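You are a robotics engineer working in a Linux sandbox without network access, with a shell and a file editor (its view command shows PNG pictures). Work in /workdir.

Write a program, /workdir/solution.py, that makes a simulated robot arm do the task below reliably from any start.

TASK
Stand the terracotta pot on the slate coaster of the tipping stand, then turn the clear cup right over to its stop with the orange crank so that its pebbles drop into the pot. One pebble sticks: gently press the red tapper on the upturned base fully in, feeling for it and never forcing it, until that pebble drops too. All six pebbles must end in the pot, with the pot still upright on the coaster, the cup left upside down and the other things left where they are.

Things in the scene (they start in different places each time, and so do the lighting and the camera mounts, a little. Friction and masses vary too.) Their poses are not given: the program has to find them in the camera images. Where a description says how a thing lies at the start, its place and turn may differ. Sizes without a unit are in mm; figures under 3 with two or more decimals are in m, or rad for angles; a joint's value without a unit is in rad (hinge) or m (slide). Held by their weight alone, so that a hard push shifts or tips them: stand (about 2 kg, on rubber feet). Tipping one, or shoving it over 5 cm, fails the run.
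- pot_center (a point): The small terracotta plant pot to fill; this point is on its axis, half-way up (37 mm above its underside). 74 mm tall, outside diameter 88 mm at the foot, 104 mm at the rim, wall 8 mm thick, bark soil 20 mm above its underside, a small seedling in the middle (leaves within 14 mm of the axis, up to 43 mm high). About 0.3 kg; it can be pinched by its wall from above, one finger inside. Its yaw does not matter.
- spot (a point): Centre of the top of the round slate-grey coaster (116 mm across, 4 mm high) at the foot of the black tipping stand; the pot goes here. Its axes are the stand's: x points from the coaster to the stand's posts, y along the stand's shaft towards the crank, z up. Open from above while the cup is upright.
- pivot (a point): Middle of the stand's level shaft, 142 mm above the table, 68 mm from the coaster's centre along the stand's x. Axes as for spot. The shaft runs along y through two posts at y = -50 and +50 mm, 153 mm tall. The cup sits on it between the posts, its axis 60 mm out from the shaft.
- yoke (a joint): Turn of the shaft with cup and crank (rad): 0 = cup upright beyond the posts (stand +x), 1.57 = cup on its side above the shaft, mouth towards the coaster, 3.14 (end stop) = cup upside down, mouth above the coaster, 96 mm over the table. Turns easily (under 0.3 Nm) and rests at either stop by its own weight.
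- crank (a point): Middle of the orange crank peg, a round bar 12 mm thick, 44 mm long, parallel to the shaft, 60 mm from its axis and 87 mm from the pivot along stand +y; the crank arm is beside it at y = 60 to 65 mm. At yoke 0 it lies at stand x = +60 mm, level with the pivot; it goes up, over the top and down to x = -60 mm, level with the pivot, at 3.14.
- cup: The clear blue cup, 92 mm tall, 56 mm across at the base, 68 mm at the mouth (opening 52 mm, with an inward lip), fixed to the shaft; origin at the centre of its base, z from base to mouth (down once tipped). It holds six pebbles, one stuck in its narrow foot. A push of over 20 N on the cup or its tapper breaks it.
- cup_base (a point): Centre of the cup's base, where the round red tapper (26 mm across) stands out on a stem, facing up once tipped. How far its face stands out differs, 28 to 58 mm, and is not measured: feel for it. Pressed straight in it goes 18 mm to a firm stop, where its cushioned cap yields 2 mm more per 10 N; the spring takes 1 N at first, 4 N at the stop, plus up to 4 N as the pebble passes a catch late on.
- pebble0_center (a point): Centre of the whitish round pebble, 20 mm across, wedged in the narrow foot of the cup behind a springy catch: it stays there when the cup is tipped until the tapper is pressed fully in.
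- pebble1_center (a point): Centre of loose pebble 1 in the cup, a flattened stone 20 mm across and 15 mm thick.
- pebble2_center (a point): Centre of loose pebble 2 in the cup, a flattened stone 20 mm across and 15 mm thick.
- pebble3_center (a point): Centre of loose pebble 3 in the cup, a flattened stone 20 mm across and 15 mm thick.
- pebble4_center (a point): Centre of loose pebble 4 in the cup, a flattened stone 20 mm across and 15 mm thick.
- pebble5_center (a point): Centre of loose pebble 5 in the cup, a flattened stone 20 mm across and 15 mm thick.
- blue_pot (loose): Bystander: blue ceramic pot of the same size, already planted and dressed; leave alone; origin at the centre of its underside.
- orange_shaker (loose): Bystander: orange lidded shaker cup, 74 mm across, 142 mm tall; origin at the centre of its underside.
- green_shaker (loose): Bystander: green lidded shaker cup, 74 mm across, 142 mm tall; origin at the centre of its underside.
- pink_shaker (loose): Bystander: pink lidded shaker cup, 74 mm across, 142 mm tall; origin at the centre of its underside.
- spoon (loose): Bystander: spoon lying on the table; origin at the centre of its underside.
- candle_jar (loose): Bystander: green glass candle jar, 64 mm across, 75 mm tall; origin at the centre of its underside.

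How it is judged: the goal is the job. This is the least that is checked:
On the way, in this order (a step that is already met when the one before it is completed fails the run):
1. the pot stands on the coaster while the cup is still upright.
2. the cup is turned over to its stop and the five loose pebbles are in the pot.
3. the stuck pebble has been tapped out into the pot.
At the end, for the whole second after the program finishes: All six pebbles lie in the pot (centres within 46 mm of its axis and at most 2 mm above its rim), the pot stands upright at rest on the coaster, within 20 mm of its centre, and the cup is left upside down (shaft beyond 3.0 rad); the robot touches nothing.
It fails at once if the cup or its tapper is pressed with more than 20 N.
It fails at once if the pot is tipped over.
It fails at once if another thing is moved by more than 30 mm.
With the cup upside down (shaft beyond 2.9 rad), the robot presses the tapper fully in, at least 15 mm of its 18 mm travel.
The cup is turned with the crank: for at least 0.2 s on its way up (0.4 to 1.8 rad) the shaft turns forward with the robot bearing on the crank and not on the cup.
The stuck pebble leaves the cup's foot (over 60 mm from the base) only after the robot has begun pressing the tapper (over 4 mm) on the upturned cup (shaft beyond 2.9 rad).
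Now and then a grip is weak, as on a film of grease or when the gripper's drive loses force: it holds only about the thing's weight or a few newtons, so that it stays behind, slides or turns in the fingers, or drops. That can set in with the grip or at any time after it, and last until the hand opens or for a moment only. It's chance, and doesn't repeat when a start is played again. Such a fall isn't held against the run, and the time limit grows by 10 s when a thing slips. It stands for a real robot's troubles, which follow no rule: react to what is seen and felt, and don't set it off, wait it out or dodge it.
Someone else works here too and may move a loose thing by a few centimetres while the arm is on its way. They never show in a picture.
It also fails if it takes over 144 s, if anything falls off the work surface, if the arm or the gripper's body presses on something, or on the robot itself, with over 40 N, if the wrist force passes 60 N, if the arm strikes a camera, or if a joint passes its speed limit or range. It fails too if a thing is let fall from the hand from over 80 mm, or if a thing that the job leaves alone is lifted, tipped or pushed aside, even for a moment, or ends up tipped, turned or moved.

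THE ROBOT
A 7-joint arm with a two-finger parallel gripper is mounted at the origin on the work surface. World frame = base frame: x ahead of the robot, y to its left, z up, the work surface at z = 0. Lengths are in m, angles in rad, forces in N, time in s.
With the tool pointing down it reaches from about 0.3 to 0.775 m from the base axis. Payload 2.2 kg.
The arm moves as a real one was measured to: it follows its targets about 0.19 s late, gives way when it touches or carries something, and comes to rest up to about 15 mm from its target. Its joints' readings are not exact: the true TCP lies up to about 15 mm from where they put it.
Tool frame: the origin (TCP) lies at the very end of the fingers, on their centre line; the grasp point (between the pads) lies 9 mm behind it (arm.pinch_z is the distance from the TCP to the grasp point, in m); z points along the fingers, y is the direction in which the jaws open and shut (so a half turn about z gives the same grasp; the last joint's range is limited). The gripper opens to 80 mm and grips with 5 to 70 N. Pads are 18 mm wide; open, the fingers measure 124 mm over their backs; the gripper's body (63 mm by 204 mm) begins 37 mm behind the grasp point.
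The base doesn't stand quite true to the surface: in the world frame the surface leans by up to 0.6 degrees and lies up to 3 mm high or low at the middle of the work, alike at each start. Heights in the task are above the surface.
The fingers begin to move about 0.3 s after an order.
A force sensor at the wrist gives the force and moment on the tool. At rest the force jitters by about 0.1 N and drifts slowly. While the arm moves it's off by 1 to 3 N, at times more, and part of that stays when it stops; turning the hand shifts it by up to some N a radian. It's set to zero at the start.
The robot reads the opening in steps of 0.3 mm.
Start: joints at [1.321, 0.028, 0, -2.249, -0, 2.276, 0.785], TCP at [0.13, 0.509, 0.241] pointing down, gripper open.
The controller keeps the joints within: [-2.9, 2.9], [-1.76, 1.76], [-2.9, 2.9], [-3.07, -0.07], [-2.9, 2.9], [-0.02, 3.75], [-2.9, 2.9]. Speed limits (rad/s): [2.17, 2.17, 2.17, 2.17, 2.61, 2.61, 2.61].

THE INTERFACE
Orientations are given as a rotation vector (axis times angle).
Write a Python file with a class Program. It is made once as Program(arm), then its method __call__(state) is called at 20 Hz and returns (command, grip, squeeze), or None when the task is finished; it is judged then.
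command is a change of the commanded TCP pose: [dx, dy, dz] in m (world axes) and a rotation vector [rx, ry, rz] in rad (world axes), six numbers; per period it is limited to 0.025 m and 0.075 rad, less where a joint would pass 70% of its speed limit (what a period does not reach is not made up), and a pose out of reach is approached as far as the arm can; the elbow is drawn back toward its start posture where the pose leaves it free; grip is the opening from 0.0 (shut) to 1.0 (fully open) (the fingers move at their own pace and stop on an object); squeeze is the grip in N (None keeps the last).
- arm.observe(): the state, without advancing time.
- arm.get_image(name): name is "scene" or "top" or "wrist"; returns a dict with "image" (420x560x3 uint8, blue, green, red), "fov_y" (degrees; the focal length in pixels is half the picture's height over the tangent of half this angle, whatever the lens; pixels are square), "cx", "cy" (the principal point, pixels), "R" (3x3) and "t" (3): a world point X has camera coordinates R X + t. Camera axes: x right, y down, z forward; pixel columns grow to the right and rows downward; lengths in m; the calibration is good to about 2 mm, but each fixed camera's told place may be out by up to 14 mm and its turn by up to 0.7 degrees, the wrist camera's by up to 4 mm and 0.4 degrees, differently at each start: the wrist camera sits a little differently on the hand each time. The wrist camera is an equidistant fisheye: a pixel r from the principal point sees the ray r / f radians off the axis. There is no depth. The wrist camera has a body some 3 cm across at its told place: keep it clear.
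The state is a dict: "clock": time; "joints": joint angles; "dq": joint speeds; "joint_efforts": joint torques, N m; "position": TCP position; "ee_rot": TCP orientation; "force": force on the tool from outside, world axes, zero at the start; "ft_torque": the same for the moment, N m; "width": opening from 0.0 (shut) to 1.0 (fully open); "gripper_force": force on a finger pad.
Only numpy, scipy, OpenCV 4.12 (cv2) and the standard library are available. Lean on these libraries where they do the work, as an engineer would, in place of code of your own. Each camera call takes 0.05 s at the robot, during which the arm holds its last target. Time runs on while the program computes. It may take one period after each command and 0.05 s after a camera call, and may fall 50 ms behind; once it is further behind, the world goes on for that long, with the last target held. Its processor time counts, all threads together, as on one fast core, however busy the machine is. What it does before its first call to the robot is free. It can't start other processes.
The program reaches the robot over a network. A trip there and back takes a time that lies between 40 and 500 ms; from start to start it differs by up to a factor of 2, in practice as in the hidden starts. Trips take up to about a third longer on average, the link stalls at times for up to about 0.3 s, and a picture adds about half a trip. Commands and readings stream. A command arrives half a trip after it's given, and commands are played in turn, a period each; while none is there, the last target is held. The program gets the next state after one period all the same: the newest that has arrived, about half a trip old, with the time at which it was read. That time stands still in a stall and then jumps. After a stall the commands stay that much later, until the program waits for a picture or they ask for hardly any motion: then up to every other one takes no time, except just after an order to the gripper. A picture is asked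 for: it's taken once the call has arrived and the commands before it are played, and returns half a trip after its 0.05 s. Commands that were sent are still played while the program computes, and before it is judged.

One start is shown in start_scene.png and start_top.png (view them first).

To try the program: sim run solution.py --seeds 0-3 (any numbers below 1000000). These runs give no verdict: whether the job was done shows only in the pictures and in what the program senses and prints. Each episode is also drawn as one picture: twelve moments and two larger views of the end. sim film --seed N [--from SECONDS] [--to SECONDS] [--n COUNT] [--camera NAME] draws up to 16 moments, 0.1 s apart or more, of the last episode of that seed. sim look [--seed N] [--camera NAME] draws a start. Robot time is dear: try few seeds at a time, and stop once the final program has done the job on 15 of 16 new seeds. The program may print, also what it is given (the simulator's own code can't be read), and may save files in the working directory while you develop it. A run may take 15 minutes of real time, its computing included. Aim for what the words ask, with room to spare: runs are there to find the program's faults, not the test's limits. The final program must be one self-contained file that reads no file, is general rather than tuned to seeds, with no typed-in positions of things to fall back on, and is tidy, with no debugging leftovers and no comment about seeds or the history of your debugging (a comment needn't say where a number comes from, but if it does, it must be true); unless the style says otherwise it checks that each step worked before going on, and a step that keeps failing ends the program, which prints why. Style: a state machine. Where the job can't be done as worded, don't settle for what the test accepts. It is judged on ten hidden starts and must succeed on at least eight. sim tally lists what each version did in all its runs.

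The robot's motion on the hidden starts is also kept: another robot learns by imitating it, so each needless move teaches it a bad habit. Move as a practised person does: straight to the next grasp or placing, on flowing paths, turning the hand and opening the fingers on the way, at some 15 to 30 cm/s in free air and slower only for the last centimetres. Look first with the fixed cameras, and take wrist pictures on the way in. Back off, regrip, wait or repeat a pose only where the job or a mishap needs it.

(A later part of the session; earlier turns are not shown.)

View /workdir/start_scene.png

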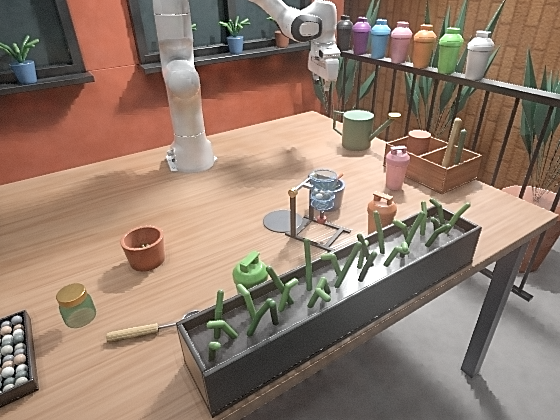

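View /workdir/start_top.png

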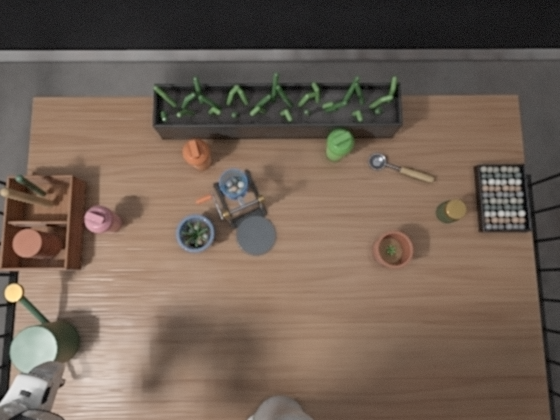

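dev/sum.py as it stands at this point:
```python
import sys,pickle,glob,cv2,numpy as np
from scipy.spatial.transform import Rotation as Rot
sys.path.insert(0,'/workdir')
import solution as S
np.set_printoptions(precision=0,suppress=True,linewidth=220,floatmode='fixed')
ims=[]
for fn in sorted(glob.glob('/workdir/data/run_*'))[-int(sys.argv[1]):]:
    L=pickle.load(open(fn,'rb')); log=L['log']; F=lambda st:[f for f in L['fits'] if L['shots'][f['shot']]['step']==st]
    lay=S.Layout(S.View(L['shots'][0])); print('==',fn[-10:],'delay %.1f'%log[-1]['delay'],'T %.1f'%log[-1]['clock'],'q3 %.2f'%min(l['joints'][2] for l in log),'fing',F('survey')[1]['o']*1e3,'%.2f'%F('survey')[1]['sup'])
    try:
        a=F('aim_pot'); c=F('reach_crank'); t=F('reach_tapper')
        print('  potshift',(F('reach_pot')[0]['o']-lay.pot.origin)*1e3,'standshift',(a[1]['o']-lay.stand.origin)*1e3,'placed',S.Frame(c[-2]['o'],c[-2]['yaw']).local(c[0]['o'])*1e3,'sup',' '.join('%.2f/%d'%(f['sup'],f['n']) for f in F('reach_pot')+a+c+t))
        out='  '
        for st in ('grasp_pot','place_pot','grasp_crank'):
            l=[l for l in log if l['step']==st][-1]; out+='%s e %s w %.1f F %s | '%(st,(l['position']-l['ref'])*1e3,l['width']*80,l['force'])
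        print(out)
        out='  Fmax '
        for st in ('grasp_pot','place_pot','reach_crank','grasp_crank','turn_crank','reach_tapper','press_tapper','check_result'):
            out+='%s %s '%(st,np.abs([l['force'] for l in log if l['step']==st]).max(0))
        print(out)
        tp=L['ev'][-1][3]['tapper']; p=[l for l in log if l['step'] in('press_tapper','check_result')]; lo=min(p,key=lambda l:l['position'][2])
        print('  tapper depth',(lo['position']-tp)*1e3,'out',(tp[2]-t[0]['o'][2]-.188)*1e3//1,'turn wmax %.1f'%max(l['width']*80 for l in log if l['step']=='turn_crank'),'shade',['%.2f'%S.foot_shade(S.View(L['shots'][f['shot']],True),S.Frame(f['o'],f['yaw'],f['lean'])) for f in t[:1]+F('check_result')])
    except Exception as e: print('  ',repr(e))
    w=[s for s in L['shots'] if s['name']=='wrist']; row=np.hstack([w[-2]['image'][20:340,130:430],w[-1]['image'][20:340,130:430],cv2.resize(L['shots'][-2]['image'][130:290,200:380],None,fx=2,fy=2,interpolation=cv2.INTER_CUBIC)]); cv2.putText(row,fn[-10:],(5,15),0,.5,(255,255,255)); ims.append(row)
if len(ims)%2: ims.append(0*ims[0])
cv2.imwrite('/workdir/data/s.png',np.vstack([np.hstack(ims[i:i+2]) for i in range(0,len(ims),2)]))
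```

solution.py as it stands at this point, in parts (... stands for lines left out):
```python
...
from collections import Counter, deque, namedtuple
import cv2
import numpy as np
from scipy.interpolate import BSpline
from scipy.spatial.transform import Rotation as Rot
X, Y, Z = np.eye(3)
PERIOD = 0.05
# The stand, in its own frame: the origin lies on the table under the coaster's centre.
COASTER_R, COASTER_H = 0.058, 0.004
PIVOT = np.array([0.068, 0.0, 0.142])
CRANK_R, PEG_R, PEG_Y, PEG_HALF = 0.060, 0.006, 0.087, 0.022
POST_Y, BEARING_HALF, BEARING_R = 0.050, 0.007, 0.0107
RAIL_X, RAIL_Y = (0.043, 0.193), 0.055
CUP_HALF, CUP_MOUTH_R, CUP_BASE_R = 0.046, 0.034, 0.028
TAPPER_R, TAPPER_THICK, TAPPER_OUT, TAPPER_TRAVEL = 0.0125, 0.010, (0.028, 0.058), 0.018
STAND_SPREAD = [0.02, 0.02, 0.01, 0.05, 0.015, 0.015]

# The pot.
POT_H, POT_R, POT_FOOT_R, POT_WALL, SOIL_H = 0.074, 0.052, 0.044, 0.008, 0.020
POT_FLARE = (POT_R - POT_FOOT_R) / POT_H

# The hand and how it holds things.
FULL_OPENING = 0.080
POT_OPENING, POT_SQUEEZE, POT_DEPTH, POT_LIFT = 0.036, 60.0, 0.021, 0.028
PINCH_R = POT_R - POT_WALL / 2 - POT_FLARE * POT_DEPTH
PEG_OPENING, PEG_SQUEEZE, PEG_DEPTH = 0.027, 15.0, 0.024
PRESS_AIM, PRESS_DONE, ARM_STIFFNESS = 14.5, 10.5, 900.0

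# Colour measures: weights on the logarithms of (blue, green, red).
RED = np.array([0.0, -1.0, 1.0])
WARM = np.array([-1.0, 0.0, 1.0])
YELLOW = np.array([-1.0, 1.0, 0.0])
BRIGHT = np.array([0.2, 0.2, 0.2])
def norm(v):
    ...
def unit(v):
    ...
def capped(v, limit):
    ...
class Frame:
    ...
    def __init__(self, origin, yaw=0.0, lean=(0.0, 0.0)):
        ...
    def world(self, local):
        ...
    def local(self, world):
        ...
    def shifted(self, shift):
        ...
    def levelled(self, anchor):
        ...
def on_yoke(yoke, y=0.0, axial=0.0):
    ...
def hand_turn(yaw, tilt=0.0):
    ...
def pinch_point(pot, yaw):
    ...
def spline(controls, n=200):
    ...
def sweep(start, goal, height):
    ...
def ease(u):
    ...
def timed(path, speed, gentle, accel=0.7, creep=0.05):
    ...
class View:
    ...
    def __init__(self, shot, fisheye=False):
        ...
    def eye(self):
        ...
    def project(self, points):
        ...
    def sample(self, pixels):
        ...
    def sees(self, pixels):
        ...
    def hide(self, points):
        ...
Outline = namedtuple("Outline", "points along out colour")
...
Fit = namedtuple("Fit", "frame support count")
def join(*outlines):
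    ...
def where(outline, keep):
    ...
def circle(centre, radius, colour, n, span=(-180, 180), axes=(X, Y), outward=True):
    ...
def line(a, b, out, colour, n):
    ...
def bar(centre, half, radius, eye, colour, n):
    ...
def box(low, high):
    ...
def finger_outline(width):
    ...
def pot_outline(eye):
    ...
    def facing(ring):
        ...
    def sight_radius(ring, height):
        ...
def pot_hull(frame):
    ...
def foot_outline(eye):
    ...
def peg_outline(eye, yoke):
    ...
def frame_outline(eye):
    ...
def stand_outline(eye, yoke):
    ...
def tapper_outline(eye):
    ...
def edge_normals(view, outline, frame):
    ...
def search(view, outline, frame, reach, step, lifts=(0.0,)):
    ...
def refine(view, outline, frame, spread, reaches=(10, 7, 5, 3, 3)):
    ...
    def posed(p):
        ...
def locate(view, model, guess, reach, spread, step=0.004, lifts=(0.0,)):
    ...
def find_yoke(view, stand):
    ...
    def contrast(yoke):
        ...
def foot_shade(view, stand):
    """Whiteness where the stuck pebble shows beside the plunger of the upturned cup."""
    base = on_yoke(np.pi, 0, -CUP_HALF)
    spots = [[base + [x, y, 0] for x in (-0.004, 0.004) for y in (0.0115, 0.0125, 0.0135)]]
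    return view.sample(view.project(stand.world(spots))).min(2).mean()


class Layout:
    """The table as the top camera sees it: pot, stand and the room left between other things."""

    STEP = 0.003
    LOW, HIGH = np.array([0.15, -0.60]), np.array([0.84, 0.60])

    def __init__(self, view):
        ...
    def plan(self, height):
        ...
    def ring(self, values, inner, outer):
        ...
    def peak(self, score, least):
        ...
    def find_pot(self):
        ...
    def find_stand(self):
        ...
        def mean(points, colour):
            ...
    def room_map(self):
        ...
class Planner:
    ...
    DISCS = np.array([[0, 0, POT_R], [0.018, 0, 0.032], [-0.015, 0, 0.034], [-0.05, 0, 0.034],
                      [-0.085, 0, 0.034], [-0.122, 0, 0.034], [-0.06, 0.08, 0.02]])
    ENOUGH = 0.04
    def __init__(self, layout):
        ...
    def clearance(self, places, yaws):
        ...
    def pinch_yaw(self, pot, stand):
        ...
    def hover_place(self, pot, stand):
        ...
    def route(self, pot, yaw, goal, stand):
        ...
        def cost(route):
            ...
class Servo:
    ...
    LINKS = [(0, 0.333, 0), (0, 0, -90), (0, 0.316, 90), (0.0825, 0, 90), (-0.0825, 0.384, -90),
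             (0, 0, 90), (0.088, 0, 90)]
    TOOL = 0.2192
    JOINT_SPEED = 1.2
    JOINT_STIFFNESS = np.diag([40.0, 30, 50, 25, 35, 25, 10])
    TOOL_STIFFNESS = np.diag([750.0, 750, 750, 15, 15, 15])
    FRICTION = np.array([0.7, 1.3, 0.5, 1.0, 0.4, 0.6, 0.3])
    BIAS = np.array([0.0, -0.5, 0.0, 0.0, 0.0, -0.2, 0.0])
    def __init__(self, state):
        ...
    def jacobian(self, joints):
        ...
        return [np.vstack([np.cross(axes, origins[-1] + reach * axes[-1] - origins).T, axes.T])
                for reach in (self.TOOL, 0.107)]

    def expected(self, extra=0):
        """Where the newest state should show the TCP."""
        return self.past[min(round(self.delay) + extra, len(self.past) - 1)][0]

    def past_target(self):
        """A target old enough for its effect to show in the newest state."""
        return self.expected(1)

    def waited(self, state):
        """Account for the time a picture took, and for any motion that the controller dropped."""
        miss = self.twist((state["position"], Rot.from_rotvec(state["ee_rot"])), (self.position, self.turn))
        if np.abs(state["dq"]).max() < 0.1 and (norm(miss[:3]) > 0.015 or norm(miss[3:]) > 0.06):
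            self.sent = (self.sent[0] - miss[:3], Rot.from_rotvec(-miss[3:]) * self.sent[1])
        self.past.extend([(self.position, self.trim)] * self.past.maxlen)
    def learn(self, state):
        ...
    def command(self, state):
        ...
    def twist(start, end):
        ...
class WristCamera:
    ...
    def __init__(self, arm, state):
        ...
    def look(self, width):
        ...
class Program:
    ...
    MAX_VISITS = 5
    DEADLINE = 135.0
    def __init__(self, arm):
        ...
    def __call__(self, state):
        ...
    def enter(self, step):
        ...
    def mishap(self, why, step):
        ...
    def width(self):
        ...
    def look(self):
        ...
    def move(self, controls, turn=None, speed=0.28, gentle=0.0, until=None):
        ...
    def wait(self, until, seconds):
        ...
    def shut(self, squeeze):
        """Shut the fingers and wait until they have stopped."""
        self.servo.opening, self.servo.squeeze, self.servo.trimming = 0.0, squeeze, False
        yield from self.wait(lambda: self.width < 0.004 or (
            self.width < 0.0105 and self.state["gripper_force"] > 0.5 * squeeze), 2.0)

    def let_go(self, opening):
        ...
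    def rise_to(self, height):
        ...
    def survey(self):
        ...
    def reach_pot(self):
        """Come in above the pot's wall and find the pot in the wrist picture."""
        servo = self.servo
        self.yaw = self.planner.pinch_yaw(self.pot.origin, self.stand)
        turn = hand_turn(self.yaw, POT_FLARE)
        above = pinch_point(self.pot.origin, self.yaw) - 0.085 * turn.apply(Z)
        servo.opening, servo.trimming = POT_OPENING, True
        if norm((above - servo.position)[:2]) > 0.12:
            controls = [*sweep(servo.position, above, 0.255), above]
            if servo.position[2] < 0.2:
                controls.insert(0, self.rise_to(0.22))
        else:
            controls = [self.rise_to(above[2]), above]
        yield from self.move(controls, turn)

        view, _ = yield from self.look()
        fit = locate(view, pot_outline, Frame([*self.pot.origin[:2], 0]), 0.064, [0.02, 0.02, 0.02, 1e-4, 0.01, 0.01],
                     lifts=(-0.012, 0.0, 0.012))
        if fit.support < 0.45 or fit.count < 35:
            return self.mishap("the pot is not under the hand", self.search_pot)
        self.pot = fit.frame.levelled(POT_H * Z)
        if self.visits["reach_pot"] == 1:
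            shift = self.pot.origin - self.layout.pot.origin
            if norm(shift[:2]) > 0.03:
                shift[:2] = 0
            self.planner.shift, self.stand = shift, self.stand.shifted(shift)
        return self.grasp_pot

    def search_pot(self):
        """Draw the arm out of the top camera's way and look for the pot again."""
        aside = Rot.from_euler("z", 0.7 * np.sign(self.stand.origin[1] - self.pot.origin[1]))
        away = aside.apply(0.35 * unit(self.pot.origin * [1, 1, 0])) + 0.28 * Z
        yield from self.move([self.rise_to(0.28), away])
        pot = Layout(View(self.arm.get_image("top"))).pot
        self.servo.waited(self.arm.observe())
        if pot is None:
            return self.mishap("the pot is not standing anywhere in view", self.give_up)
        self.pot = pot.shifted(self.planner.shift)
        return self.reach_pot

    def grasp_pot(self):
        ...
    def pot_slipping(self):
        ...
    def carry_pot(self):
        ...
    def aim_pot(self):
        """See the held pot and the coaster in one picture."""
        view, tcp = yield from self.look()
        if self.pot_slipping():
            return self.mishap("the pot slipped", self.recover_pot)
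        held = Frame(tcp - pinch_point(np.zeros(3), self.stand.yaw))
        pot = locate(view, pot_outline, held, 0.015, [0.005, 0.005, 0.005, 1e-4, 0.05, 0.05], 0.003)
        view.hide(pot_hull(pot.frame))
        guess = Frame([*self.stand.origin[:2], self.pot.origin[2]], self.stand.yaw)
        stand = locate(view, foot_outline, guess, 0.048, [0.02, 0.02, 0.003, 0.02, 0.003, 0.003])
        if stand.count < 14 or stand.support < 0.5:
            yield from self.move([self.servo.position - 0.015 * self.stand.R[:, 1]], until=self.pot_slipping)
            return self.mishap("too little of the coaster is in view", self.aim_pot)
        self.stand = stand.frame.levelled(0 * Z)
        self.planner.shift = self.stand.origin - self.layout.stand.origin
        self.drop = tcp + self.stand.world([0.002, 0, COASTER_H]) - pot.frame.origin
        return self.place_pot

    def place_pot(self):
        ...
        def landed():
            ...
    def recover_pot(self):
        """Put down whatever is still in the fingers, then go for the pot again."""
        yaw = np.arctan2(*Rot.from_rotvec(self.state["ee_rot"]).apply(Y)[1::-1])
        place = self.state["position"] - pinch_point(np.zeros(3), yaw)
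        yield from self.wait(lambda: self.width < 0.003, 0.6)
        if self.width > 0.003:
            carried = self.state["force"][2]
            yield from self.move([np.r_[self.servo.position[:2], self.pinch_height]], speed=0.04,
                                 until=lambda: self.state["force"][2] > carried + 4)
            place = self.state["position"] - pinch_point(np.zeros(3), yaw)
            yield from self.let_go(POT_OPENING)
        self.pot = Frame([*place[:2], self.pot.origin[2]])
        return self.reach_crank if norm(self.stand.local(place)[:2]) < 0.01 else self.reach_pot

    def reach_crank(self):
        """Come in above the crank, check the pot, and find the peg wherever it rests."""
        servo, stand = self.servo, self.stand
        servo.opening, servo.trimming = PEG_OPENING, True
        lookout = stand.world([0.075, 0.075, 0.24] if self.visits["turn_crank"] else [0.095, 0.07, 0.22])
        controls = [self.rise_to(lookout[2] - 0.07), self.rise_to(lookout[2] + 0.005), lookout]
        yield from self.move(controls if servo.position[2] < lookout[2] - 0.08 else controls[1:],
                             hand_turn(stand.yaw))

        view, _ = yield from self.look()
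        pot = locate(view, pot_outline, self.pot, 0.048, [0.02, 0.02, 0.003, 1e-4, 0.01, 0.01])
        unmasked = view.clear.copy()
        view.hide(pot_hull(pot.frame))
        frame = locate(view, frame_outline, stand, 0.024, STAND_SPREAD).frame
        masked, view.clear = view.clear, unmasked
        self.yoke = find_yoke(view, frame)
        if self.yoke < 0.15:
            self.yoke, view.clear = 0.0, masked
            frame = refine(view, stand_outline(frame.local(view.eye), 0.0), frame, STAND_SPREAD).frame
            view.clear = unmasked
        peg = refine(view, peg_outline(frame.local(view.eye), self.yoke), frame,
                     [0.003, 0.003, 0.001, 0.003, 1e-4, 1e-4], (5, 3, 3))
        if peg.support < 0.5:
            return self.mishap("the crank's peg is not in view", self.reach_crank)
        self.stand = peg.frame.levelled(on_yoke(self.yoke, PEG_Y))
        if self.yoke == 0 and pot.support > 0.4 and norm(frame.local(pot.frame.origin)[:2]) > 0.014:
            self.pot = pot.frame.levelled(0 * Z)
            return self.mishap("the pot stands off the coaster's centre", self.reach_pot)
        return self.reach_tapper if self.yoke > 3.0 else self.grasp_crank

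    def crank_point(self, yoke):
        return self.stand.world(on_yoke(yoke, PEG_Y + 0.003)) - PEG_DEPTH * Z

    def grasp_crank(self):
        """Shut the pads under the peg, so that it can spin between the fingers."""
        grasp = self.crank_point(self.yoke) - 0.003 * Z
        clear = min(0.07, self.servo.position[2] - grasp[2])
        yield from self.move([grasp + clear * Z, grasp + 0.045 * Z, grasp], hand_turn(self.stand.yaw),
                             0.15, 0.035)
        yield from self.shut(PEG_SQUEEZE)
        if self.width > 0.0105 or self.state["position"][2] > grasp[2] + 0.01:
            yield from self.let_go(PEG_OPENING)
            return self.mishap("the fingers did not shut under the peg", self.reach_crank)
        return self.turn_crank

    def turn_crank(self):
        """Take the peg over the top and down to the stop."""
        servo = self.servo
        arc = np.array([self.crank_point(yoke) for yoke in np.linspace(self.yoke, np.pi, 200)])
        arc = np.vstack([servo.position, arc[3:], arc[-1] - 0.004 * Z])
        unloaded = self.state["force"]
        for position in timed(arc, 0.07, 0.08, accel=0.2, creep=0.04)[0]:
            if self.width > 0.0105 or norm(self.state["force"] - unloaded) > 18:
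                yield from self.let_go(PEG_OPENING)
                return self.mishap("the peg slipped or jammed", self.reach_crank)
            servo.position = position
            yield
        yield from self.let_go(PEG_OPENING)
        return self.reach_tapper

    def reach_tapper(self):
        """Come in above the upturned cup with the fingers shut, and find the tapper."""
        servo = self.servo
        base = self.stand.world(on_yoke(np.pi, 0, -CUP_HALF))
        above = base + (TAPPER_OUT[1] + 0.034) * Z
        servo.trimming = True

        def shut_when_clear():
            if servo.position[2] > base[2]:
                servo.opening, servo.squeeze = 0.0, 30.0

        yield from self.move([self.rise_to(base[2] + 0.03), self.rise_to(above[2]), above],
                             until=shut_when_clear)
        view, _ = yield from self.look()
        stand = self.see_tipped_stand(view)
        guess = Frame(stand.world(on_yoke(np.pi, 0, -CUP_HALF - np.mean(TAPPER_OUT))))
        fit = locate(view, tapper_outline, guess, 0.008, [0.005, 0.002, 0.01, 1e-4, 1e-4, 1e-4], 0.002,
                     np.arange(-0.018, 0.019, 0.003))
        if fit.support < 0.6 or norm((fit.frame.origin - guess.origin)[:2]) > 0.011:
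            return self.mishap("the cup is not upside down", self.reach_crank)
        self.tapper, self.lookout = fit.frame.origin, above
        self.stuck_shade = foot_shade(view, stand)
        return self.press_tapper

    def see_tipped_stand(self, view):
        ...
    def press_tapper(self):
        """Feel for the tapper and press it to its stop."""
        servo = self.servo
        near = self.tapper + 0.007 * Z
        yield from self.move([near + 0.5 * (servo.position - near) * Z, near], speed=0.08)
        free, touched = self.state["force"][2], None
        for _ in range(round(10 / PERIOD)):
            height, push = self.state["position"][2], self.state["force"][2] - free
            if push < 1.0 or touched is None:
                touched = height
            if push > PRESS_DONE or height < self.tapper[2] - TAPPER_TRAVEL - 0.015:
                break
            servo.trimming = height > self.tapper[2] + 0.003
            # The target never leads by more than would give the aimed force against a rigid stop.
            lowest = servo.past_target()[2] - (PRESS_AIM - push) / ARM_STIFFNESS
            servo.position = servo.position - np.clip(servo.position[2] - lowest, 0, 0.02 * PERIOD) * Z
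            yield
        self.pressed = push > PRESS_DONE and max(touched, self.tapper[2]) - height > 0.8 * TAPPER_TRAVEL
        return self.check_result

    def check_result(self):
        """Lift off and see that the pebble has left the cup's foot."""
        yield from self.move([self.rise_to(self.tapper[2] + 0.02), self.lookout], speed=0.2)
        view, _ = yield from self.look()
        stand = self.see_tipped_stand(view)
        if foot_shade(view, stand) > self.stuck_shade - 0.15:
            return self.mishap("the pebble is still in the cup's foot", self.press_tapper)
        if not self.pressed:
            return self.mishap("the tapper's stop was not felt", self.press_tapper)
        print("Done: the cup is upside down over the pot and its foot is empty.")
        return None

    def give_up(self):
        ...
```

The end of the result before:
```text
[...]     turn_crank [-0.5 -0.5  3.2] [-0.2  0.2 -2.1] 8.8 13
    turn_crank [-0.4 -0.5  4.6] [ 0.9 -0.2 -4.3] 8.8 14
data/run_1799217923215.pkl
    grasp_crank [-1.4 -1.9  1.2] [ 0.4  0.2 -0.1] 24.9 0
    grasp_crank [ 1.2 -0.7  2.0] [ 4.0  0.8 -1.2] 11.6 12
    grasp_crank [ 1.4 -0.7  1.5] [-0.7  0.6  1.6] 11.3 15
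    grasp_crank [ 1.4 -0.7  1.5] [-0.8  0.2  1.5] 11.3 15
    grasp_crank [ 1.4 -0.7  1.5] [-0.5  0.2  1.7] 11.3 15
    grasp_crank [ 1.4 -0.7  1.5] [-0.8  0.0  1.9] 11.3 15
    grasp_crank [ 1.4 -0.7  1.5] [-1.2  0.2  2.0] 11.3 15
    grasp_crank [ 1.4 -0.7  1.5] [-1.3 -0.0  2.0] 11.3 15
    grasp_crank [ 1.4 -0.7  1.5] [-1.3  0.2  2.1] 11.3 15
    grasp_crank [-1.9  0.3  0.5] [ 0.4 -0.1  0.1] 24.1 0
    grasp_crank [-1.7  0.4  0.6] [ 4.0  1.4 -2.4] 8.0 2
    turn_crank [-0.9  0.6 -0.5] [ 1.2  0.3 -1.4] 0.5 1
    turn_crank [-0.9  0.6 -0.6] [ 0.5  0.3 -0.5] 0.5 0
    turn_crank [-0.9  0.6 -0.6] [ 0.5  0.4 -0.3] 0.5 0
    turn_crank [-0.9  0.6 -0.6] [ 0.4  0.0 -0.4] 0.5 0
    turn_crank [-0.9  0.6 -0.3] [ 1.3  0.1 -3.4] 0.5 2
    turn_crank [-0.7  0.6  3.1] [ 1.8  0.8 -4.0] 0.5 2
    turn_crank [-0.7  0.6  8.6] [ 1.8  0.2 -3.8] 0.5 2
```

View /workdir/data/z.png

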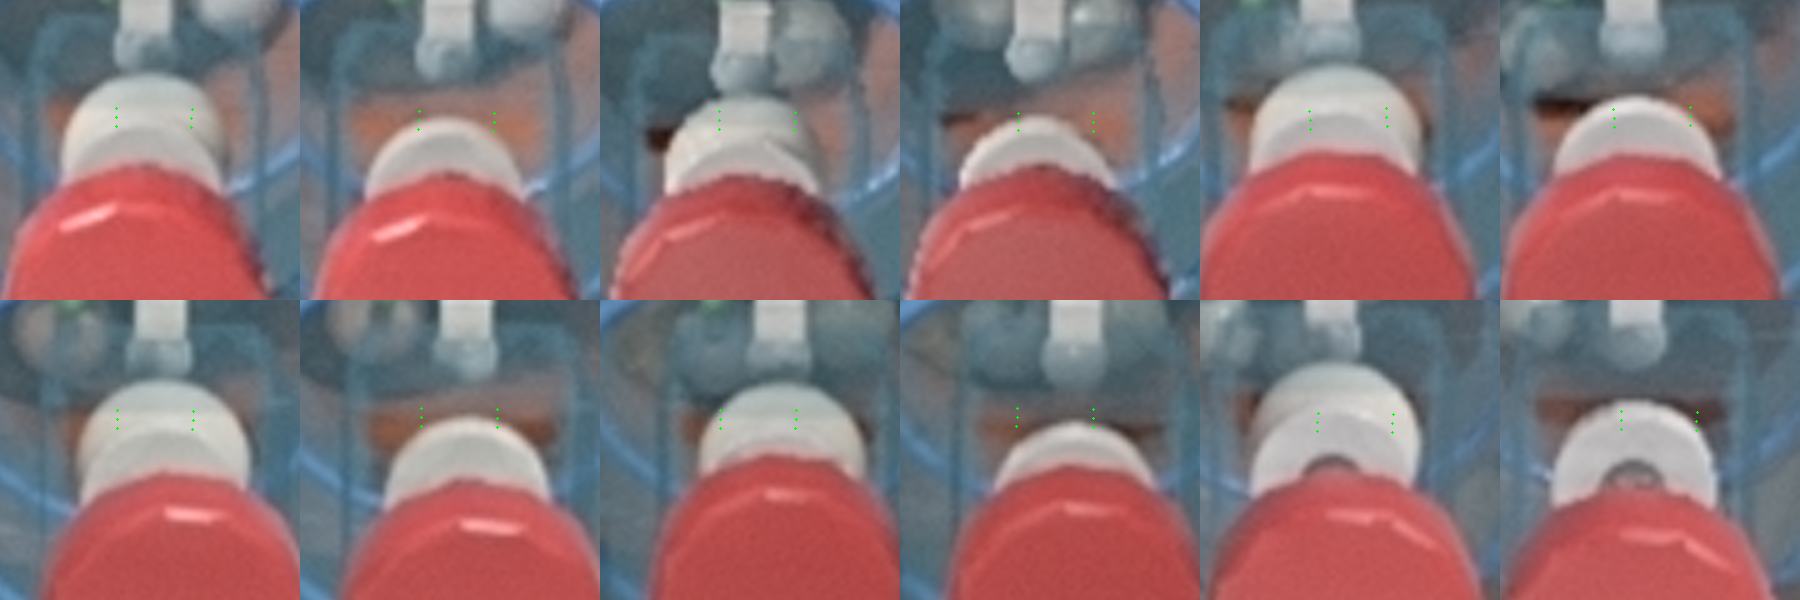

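```bash
cd /workdir; python3 - <<'E'
s=open('/workdir/solution.py').read()
def rep(a,b):
    global s
    assert s.count(a)==1,(s.count(a),a)
    s=s.replace(a,b)
rep('0.0125, 0.010, (0.028','0.0125, 0.008, (0.028')
rep('0.036, 60.0, 0.021, 0.028','0.036, 60.0, 0.021, 0.031')
rep('PEG_OPENING, PEG_SQUEEZE, PEG_DEPTH = 0.027, 15.0, 0.024','PEG_OPENING, PEG_SQUEEZE, PEG_DEPTH, PEG_PLAY = 0.026, 15.0, 0.027, 0.005')
rep('14.5, 10.5, 900.0','14.0, 10.0, 900.0')
rep('for x in (-0.004, 0.004) for y in (0.0115, 0.0125, 0.0135)]]','for x in (-0.003, 0.003) for y in np.linspace(0.012, 0.018, 7)]]')
rep('self.stuck_shade - 0.15','self.stuck_shade - 0.12')
rep('''        if self.visits["reach_pot"] == 1:
            shift = self.pot.origin - self.layout.pot.origin
            if norm(shift[:2]) > 0.03:
                shift[:2] = 0
            self.planner.shift, self.stand = shift, self.stand.shifted(shift)
''','')
rep('''        self.pot = pot.shifted(self.planner.shift)
''','''        self.pot = pot
''')
a=s.index('        pot = locate(view, pot_outline, held'); b=s.index('        self.stand = stand.frame.levelled(0 * Z)')
s=s[:a]+'''        pot = locate(view, pot_outline, held, 0.012, [0.005, 0.005, 0.005, 1e-4, 0.05, 0.05], 0.003,
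                     (0.0, -0.006, -0.012))
        if pot.support < 0.45:
            return self.mishap("the pot has shifted in the fingers", self.recover_pot)
        view.hide(pot_hull(pot.frame))
        guess = Frame([*self.stand.origin[:2], self.pot.origin[2]], self.stand.yaw)
        stand = locate(view, foot_outline, guess, 0.044, [0.02, 0.02, 0.003, 0.02, 0.003, 0.003])
        if stand.count < 14 or stand.support < 0.6:
            aside = -0.015 * self.stand.R[:, 1]
            if self.planner.clearance(pot.frame.origin + aside, self.stand.yaw)[0, 0] > 0.01:
                yield from self.move([self.servo.position + aside], until=self.pot_slipping)
            return self.mishap("too little of the coaster is in view", self.aim_pot)
'''+s[b:]
rep('self.stand.world([0.002, 0, COASTER_H])','self.stand.world([0.003, 0, COASTER_H])')
rep('''            yield from self.move([np.r_[self.servo.position[:2], self.pinch_height]], speed=0.04,
                                 until=lambda: self.state["force"][2] > carried + 4)
''','''            down = max(0.002, self.servo.position[2] - self.pinch_height)
            yield from self.move([self.servo.position - down * Z], speed=0.03,
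                                 until=lambda: self.state["force"][2] > carried + 4)
''')
a=s.index('    def crank_point'); b=s.index('    def reach_tapper')
s=s[:a]+'''    def crank_point(self, yoke):
        """The TCP with the peg lying on the pads' upper ends, the hand clear of the crank arm."""
        return self.stand.world(on_yoke(yoke, PEG_Y + 0.006)) - PEG_DEPTH * Z

    def grasp_crank(self):
        """Shut the pads under the peg: pinched, it would roll off them as it spins."""
        grasp = self.crank_point(self.yoke) - PEG_PLAY * Z
        clear = min(0.08, self.servo.position[2] - grasp[2])
        yield from self.move([grasp + clear * Z, grasp + 0.6 * clear * Z, grasp],
                             hand_turn(self.stand.yaw), 0.15, 0.035)
        yield from self.shut(PEG_SQUEEZE)
        if self.width > 2 * PEG_R + 0.002 or self.state["position"][2] > grasp[2] + 0.012:
            yield from self.let_go(PEG_OPENING)
            return self.mishap("the fingers did not get round the peg", self.reach_crank)
        return self.turn_crank

    def turn_crank(self):
        """Take the peg over the top and down to the stop, slowly while the pebbles pour."""
        servo = self.servo
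        arc = np.array([self.crank_point(yoke) for yoke in np.linspace(self.yoke, np.pi, 200)])
        arc = np.vstack([servo.position, arc[3:], arc[-1] - PEG_PLAY * Z])
        lifted = self.crank_point(0.6)[2]
        narrowest, felt = self.width, self.yoke > 0
        for position in timed(arc, 0.07, 0.08, accel=0.2, creep=0.04)[0]:
            load = norm(self.state["force"] - self.unloaded)
            narrowest, felt = min(narrowest, self.width), felt or load > 1.5
            if self.width > narrowest + 0.009 or load > 20 or (
                    not felt and self.state["position"][2] > lifted):
                yield from self.let_go(PEG_OPENING)
                return self.mishap("the crank does not follow the hand", self.reach_crank)
            servo.position = position
            yield
        yield from self.let_go(PEG_OPENING)
        return self.reach_tapper

'''+s[b:]
rep('''        clear = min(0.08,''','''        self.unloaded = self.state["force"]
        clear = min(0.08,''')
rep('self.width < 0.0105 and self.state','self.width < 0.0125 and self.state')
a=s.index('        free, touched'); b=s.index('        return self.check_result')
s=s[:a]+'''        free, clock = self.state["force"], 0.0
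        for _ in range(round(12 / PERIOD)):
            travel, force = self.tapper[2] - self.state["position"][2], self.state["force"] - free
            if force[2] > PRESS_DONE or travel > TAPPER_TRAVEL + 0.015:
                break
            servo.trimming = travel < -0.003
            if self.state["clock"] > clock:
                clock = self.state["clock"]
                # Lead the target behind this reading by no more than a rigid stop would turn into
                # the aimed force, so that the link's delay cannot make the press any harder.
                lowest = servo.expected(1)[2] - (PRESS_AIM - norm(force)) / ARM_STIFFNESS
                servo.position = servo.position - np.clip(servo.position[2] - lowest, 0, 0.001) * Z
            yield
        self.pressed = force[2] > PRESS_DONE and travel > 0.6 * TAPPER_TRAVEL
'''+s[b:]
rep('''    def past_target(self):
        """A target old enough for its effect to show in the newest state."""
        return self.expected(1)

''','')
rep('''        print("Done: the cup is upside down over the pot and its foot is empty.")
''','''        if count_strays(view, stand):
            print("Failed: the cup is emptied, but a pebble lies beside the pot.")
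        else:
            print("Done: the cup is upside down, its foot is empty and no pebble is seen beside the pot.")
''')
rep('''class Layout:''','''def count_strays(view, stand):
    """Pale spots of a pebble's size on the table around the upturned cup."""
    view.hide(pot_hull(stand))
    view.hide(stand.world(circle(0 * Z, COASTER_R + 0.003, RED, 36).points))
    view.hide(stand.world(box([-0.03, -0.038, 0.09], [0.046, 0.038, 0.2])))
    view.hide(stand.world(box([0.03, -0.06, 0.13], [0.082, 0.068, 0.155])))
    step = 0.002
    grid = np.mgrid[-0.14:0.14:step, -0.14:0.14:step].transpose(1, 2, 0)
    pixels = view.project(stand.world(np.dstack([grid, np.full(grid.shape[:2], 0.008)])))
    colour = view.sample(pixels)
    warm, light = colour @ WARM, colour.mean(2)

    def disc(across):
        return cv2.getStructuringElement(cv2.MORPH_ELLIPSE, (round(across / step) | 1,) * 2)

    wood = np.abs(warm - np.median(warm)) < 0.15
    pale = (np.abs(warm) < np.median(warm) - 0.15) & (light > np.median(light) - 0.3) & view.sees(pixels)
    spots = cv2.morphologyEx(pale.astype(np.uint8), cv2.MORPH_OPEN, disc(0.01))
    count, labels = cv2.connectedComponents(spots)
    strays = 0
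    for spot in (labels == label for label in range(1, count)):
        around = (cv2.dilate(spot.astype(np.uint8), disc(0.02)) > 0) & ~spot
        strays += 1.2e-4 < spot.sum() * step ** 2 < 6e-4 and wood[around].mean() > 0.35
    return strays


class Layout:''')
open('/workdir/solution.py','w').write(s)
E
cat > dev/a13.py <<'E'
import sys; sys.path.insert(0,'/workdir')
from solution import *
import pickle,glob
for fn in sorted(glob.glob('data/run_*'))[1:]:
    L=pickle.load(open(fn,'rb')); out=[]
    for f in L['fits']:
        s=L['shots'][f['shot']]
        if s['step'] in('reach_tapper','check_result') and len(f['px'])>60:
            v=View(s,True); st=Frame(f['o'],f['yaw'],f['lean']); sh=foot_shade(v,st); n=count_strays(v,st); m=[]
            for col,p in (((170,175,180),[-.085,.02,.008]),((120,140,165),[-.03,.08,.008]),((115,115,110),[.11,0.02,.008])):
                im=s['image'].copy(); cv2.circle(im,tuple(v.project(st.world(p)).astype(int).tolist()),10,col,-1); m.append(int(count_strays(View(dict(s,image=im),True),st)))
            out.append(('%.2f'%sh,int(n),m))
    print(fn[-10:],out)
E
python3 dev/a13.py
cat > dev/slip.py <<'E'

# development only: imitate a weak grip by overriding the order to the gripper
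_P2=Program
class Program(_P2):
    n=0; done=False
    def __call__(s,st):
        r=super().__call__(st)
        if r is None or s.done: return r
        step=_L['ev'][-1][1]
        if step==STEP or s.n: s.n+=1
        if s.n>AT:
            if r[1]>0: s.done=True
            elif MODE=='weak': r=(r[0],r[1],5.0)
            elif s.n<AT+7: r=(r[0],0.25,r[2])
        return r
E
t(){ (cat solution.py dev/hook.py dev/slip.py; echo "STEP,AT,MODE='$2',$3,'$4'") > dev/dbg_$1.py; sim run dev/dbg_$1.py --seeds $1; }
t 21 carry_pot 10 weak; t 139 carry_pot 14 drop;  t 19 turn_crank 22 drop; python3 dev/sum.py 3
```

View /workdir/data/s.png

```text
876943.pkl []
638227.pkl [('5.15', 0, [1, 0, 0]), ('4.84', 0, [1, 0, 0])]
643907.pkl [('5.03', 0, [1, 0, 0]), ('4.82', 0, [1, 0, 0])]
696316.pkl []
892375.pkl [('5.23', 0, [1, 0, 0]), ('4.93', 0, [1, 0, 0])]
914037.pkl [('5.12', 0, [1, 0, 0]), ('4.79', 0, [1, 0, 0])]
919254.pkl [('4.95', 0, [1, 0, 0]), ('4.63', 0, [1, 0, 0])]
923215.pkl [('5.27', 1, [2, 1, 1]), ('4.81', 0, [1, 0, 0])]
seed 21: ran (39.46 s, 0.23 s of it while the program computed)
  peaks (forces smoothed over 0.04 s; joint_speed as a share of its limit): {'wrist_N': 12.43, 'joint_speed': 0.46}
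  printed:
    7.5 s: the pot slipped
    Done: the cup is upside down, its foot is empty and no pebble is seen beside the pot.
    /workdir/data/run_1799218208459.pkl survey@0.0 reach_pot@0.0 grasp_pot@4.3 carry_pot@6.5 recover_pot@7.5 reach_pot@10.2 grasp_pot@11.8 carry_pot@14.0 aim_pot@14.9 place_pot@15.9 reach_crank@18.2 grasp_crank@20.8 turn_crank@23.4 reach_tapper@28.3 press_tapper@30.6 check_result@34.9 None@36.5
seed 21 drawn, picture: /workdir/pics/film_13_21.png
1 run
seed 139: ran (59.8 s, 0.05 s of it while the program computed)
  peaks (forces smoothed over 0.04 s; joint_speed as a share of its limit): {'wrist_N': 12.33, 'joint_speed': 0.43}
  printed:
    7.9 s: the pot slipped
    34.4 s: the pebble is still in the cup's foot
    40.1 s: the pebble is still in the cup's foot
    45.6 s: the pebble is still in the cup's foot
    51.1 s: the pebble is still in the cup's foot
    56.5 s: the pebble is still in the cup's foot
    56.5 s: press_tapper keeps failing (the pebble is still in the cup's foot)
    Stopped: press_tapper keeps failing (the pebble is still in the cup's foot)
    /workdir/data/run_1799218357133.pkl survey@0.0 reach_pot@0.0 grasp_pot@4.5 carry_pot@6.5 recover_pot@7.9 reach_pot@8.4 grasp_pot@9.9 carry_pot@11.9 aim_pot@13.6 place_pot@14.4 reach_crank@16.5 grasp_crank@19.0 turn_crank@21.3 reach_tapper@26.0 press_tapper@28.3 check_result@33.0 press_tapper@34.4 check_result@38.6 press_tapper@40.1 check_result@44.2 press_tapper@45.6 check_result@49.6 press_tapper@51.1 check_result@55.0 press_tapper@56.5 None@57.3
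seed 139 drawn, picture: /workdir/pics/film_14_139.png
1 run
seed 19: ran (35.12 s, 0.44 s of it while the program computed)
  peaks (forces smoothed over 0.04 s; joint_speed as a share of its limit): {'wrist_N': 24.82, 'joint_speed': 0.51}
  printed:
    18.9 s: the crank does not follow the hand
    20.6 s: the crank's peg is not in view
    25.2 s: the fingers did not get round the peg
    30.0 s: the fingers did not get round the peg
    31.7 s: the crank's peg is not in view
    31.7 s: reach_crank keeps failing (the crank's peg is not in view)
    Stopped: reach_crank keeps failing (the crank's peg is not in view)
    /workdir/data/run_1799218488939.pkl survey@0.0 reach_pot@0.0 grasp_pot@4.0 carry_pot@6.1 aim_pot@8.0 place_pot@8.9 reach_crank@11.7 grasp_crank@14.2 turn_crank@16.8 reach_crank@18.9 reach_crank@20.6 grasp_crank@21.8 reach_crank@25.2 grasp_crank@26.6 reach_crank@30.0 reach_crank@31.7 None@32.3
seed 19 drawn, picture: /workdir/pics/film_15_19.png
1 run
== 208459.pkl delay 10.5 T 36.5 q3 -0.31 fing [2. 1. 0.] 0.95
  potshift [-5. -9.  6.] standshift [-11. -12.  10.] placed [-2. -0.  2.] sup 0.97/127 0.94/135 0.94/51 1.00/45 0.98/119 0.91/73 0.94/113 1.00/42 0.96/97 1.00/48
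  grasp_pot e [ 1. -2. -2.] w 9.8 F [-1.  1.  1.] | place_pot e [-2. -3.  2.] w 9.3 F [-1.  0. -0.] | grasp_crank e [-2. -0.  1.] w 8.8 F [0. 0. 0.] | 
  Fmax grasp_pot [1. 1. 3.] place_pot [7. 2. 8.] reach_crank [1. 1. 1.] grasp_crank [1. 1. 2.] turn_crank [3. 1. 4.] reach_tapper [1. 2. 2.] press_tapper [ 4.  0. 11.] check_result [ 4.  1. 12.] 
  tapper depth [  0.  -0. -18.] out 34.0 turn wmax 2.3 shade ['5.09', '4.72']
== 357133.pkl delay 8.2 T 57.3 q3 -0.35 fing [-2. -0. -1.] 0.98
  potshift [ 2. 15.  7.] standshift [-6. 12.  7.] placed [-3.  1. -0.] sup 0.83/126 0.90/128 0.97/61 0.95/54 0.94/117 0.92/69 0.96/111 1.00/42 0.96/97 1.00/48
  grasp_pot e [-0. -1.  2.] w 13.1 F [-2. -1. -1.] | place_pot e [-4.  2.  3.] w 8.0 F [-4.  1.  4.] | grasp_crank e [-2. -1.  2.] w 5.5 F [-0.  0.  0.] | 
  Fmax grasp_pot [2. 1. 1.] place_pot [4. 1. 4.] reach_crank [2. 1. 2.] grasp_crank [1. 1. 1.] turn_crank [3. 1. 5.] reach_tapper [1. 2. 2.] press_tapper [ 4.  1. 10.] check_result [ 5.  1. 11.] 
  tapper depth [  0.   0. -20.] out 31.0 turn wmax 2.8 shade ['4.88', '4.85', '4.86', '4.86', '4.86', '4.86']
== 488939.pkl delay 11.5 T 32.3 q3 -0.21 fing [-1. -1. -0.] 0.93
  potshift [ 2. -2.  5.] standshift [ -7. -14.   6.] placed [-42. -53.  11.] sup 0.97/128 0.95/70 1.00/45 0.99/124 0.93/70 0.81/34 0.55/69 0.69/68 0.21/9 0.36/56 0.49/21 0.55/23 0.24/36 0.41/33 0.55/23 0.06/8 0.22/27 0.48/20
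  grasp_pot e [0. 1. 4.] w 11.3 F [-1. -0. -1.] | place_pot e [-3.  2.  9.] w 9.8 F [-2. -0.  1.] | grasp_crank e [ 8. 10. 47.] w 3.8 F [-3.  5.  3.] | 
   ValueError('zero-size array to reduction operation maximum which has no identity')
```

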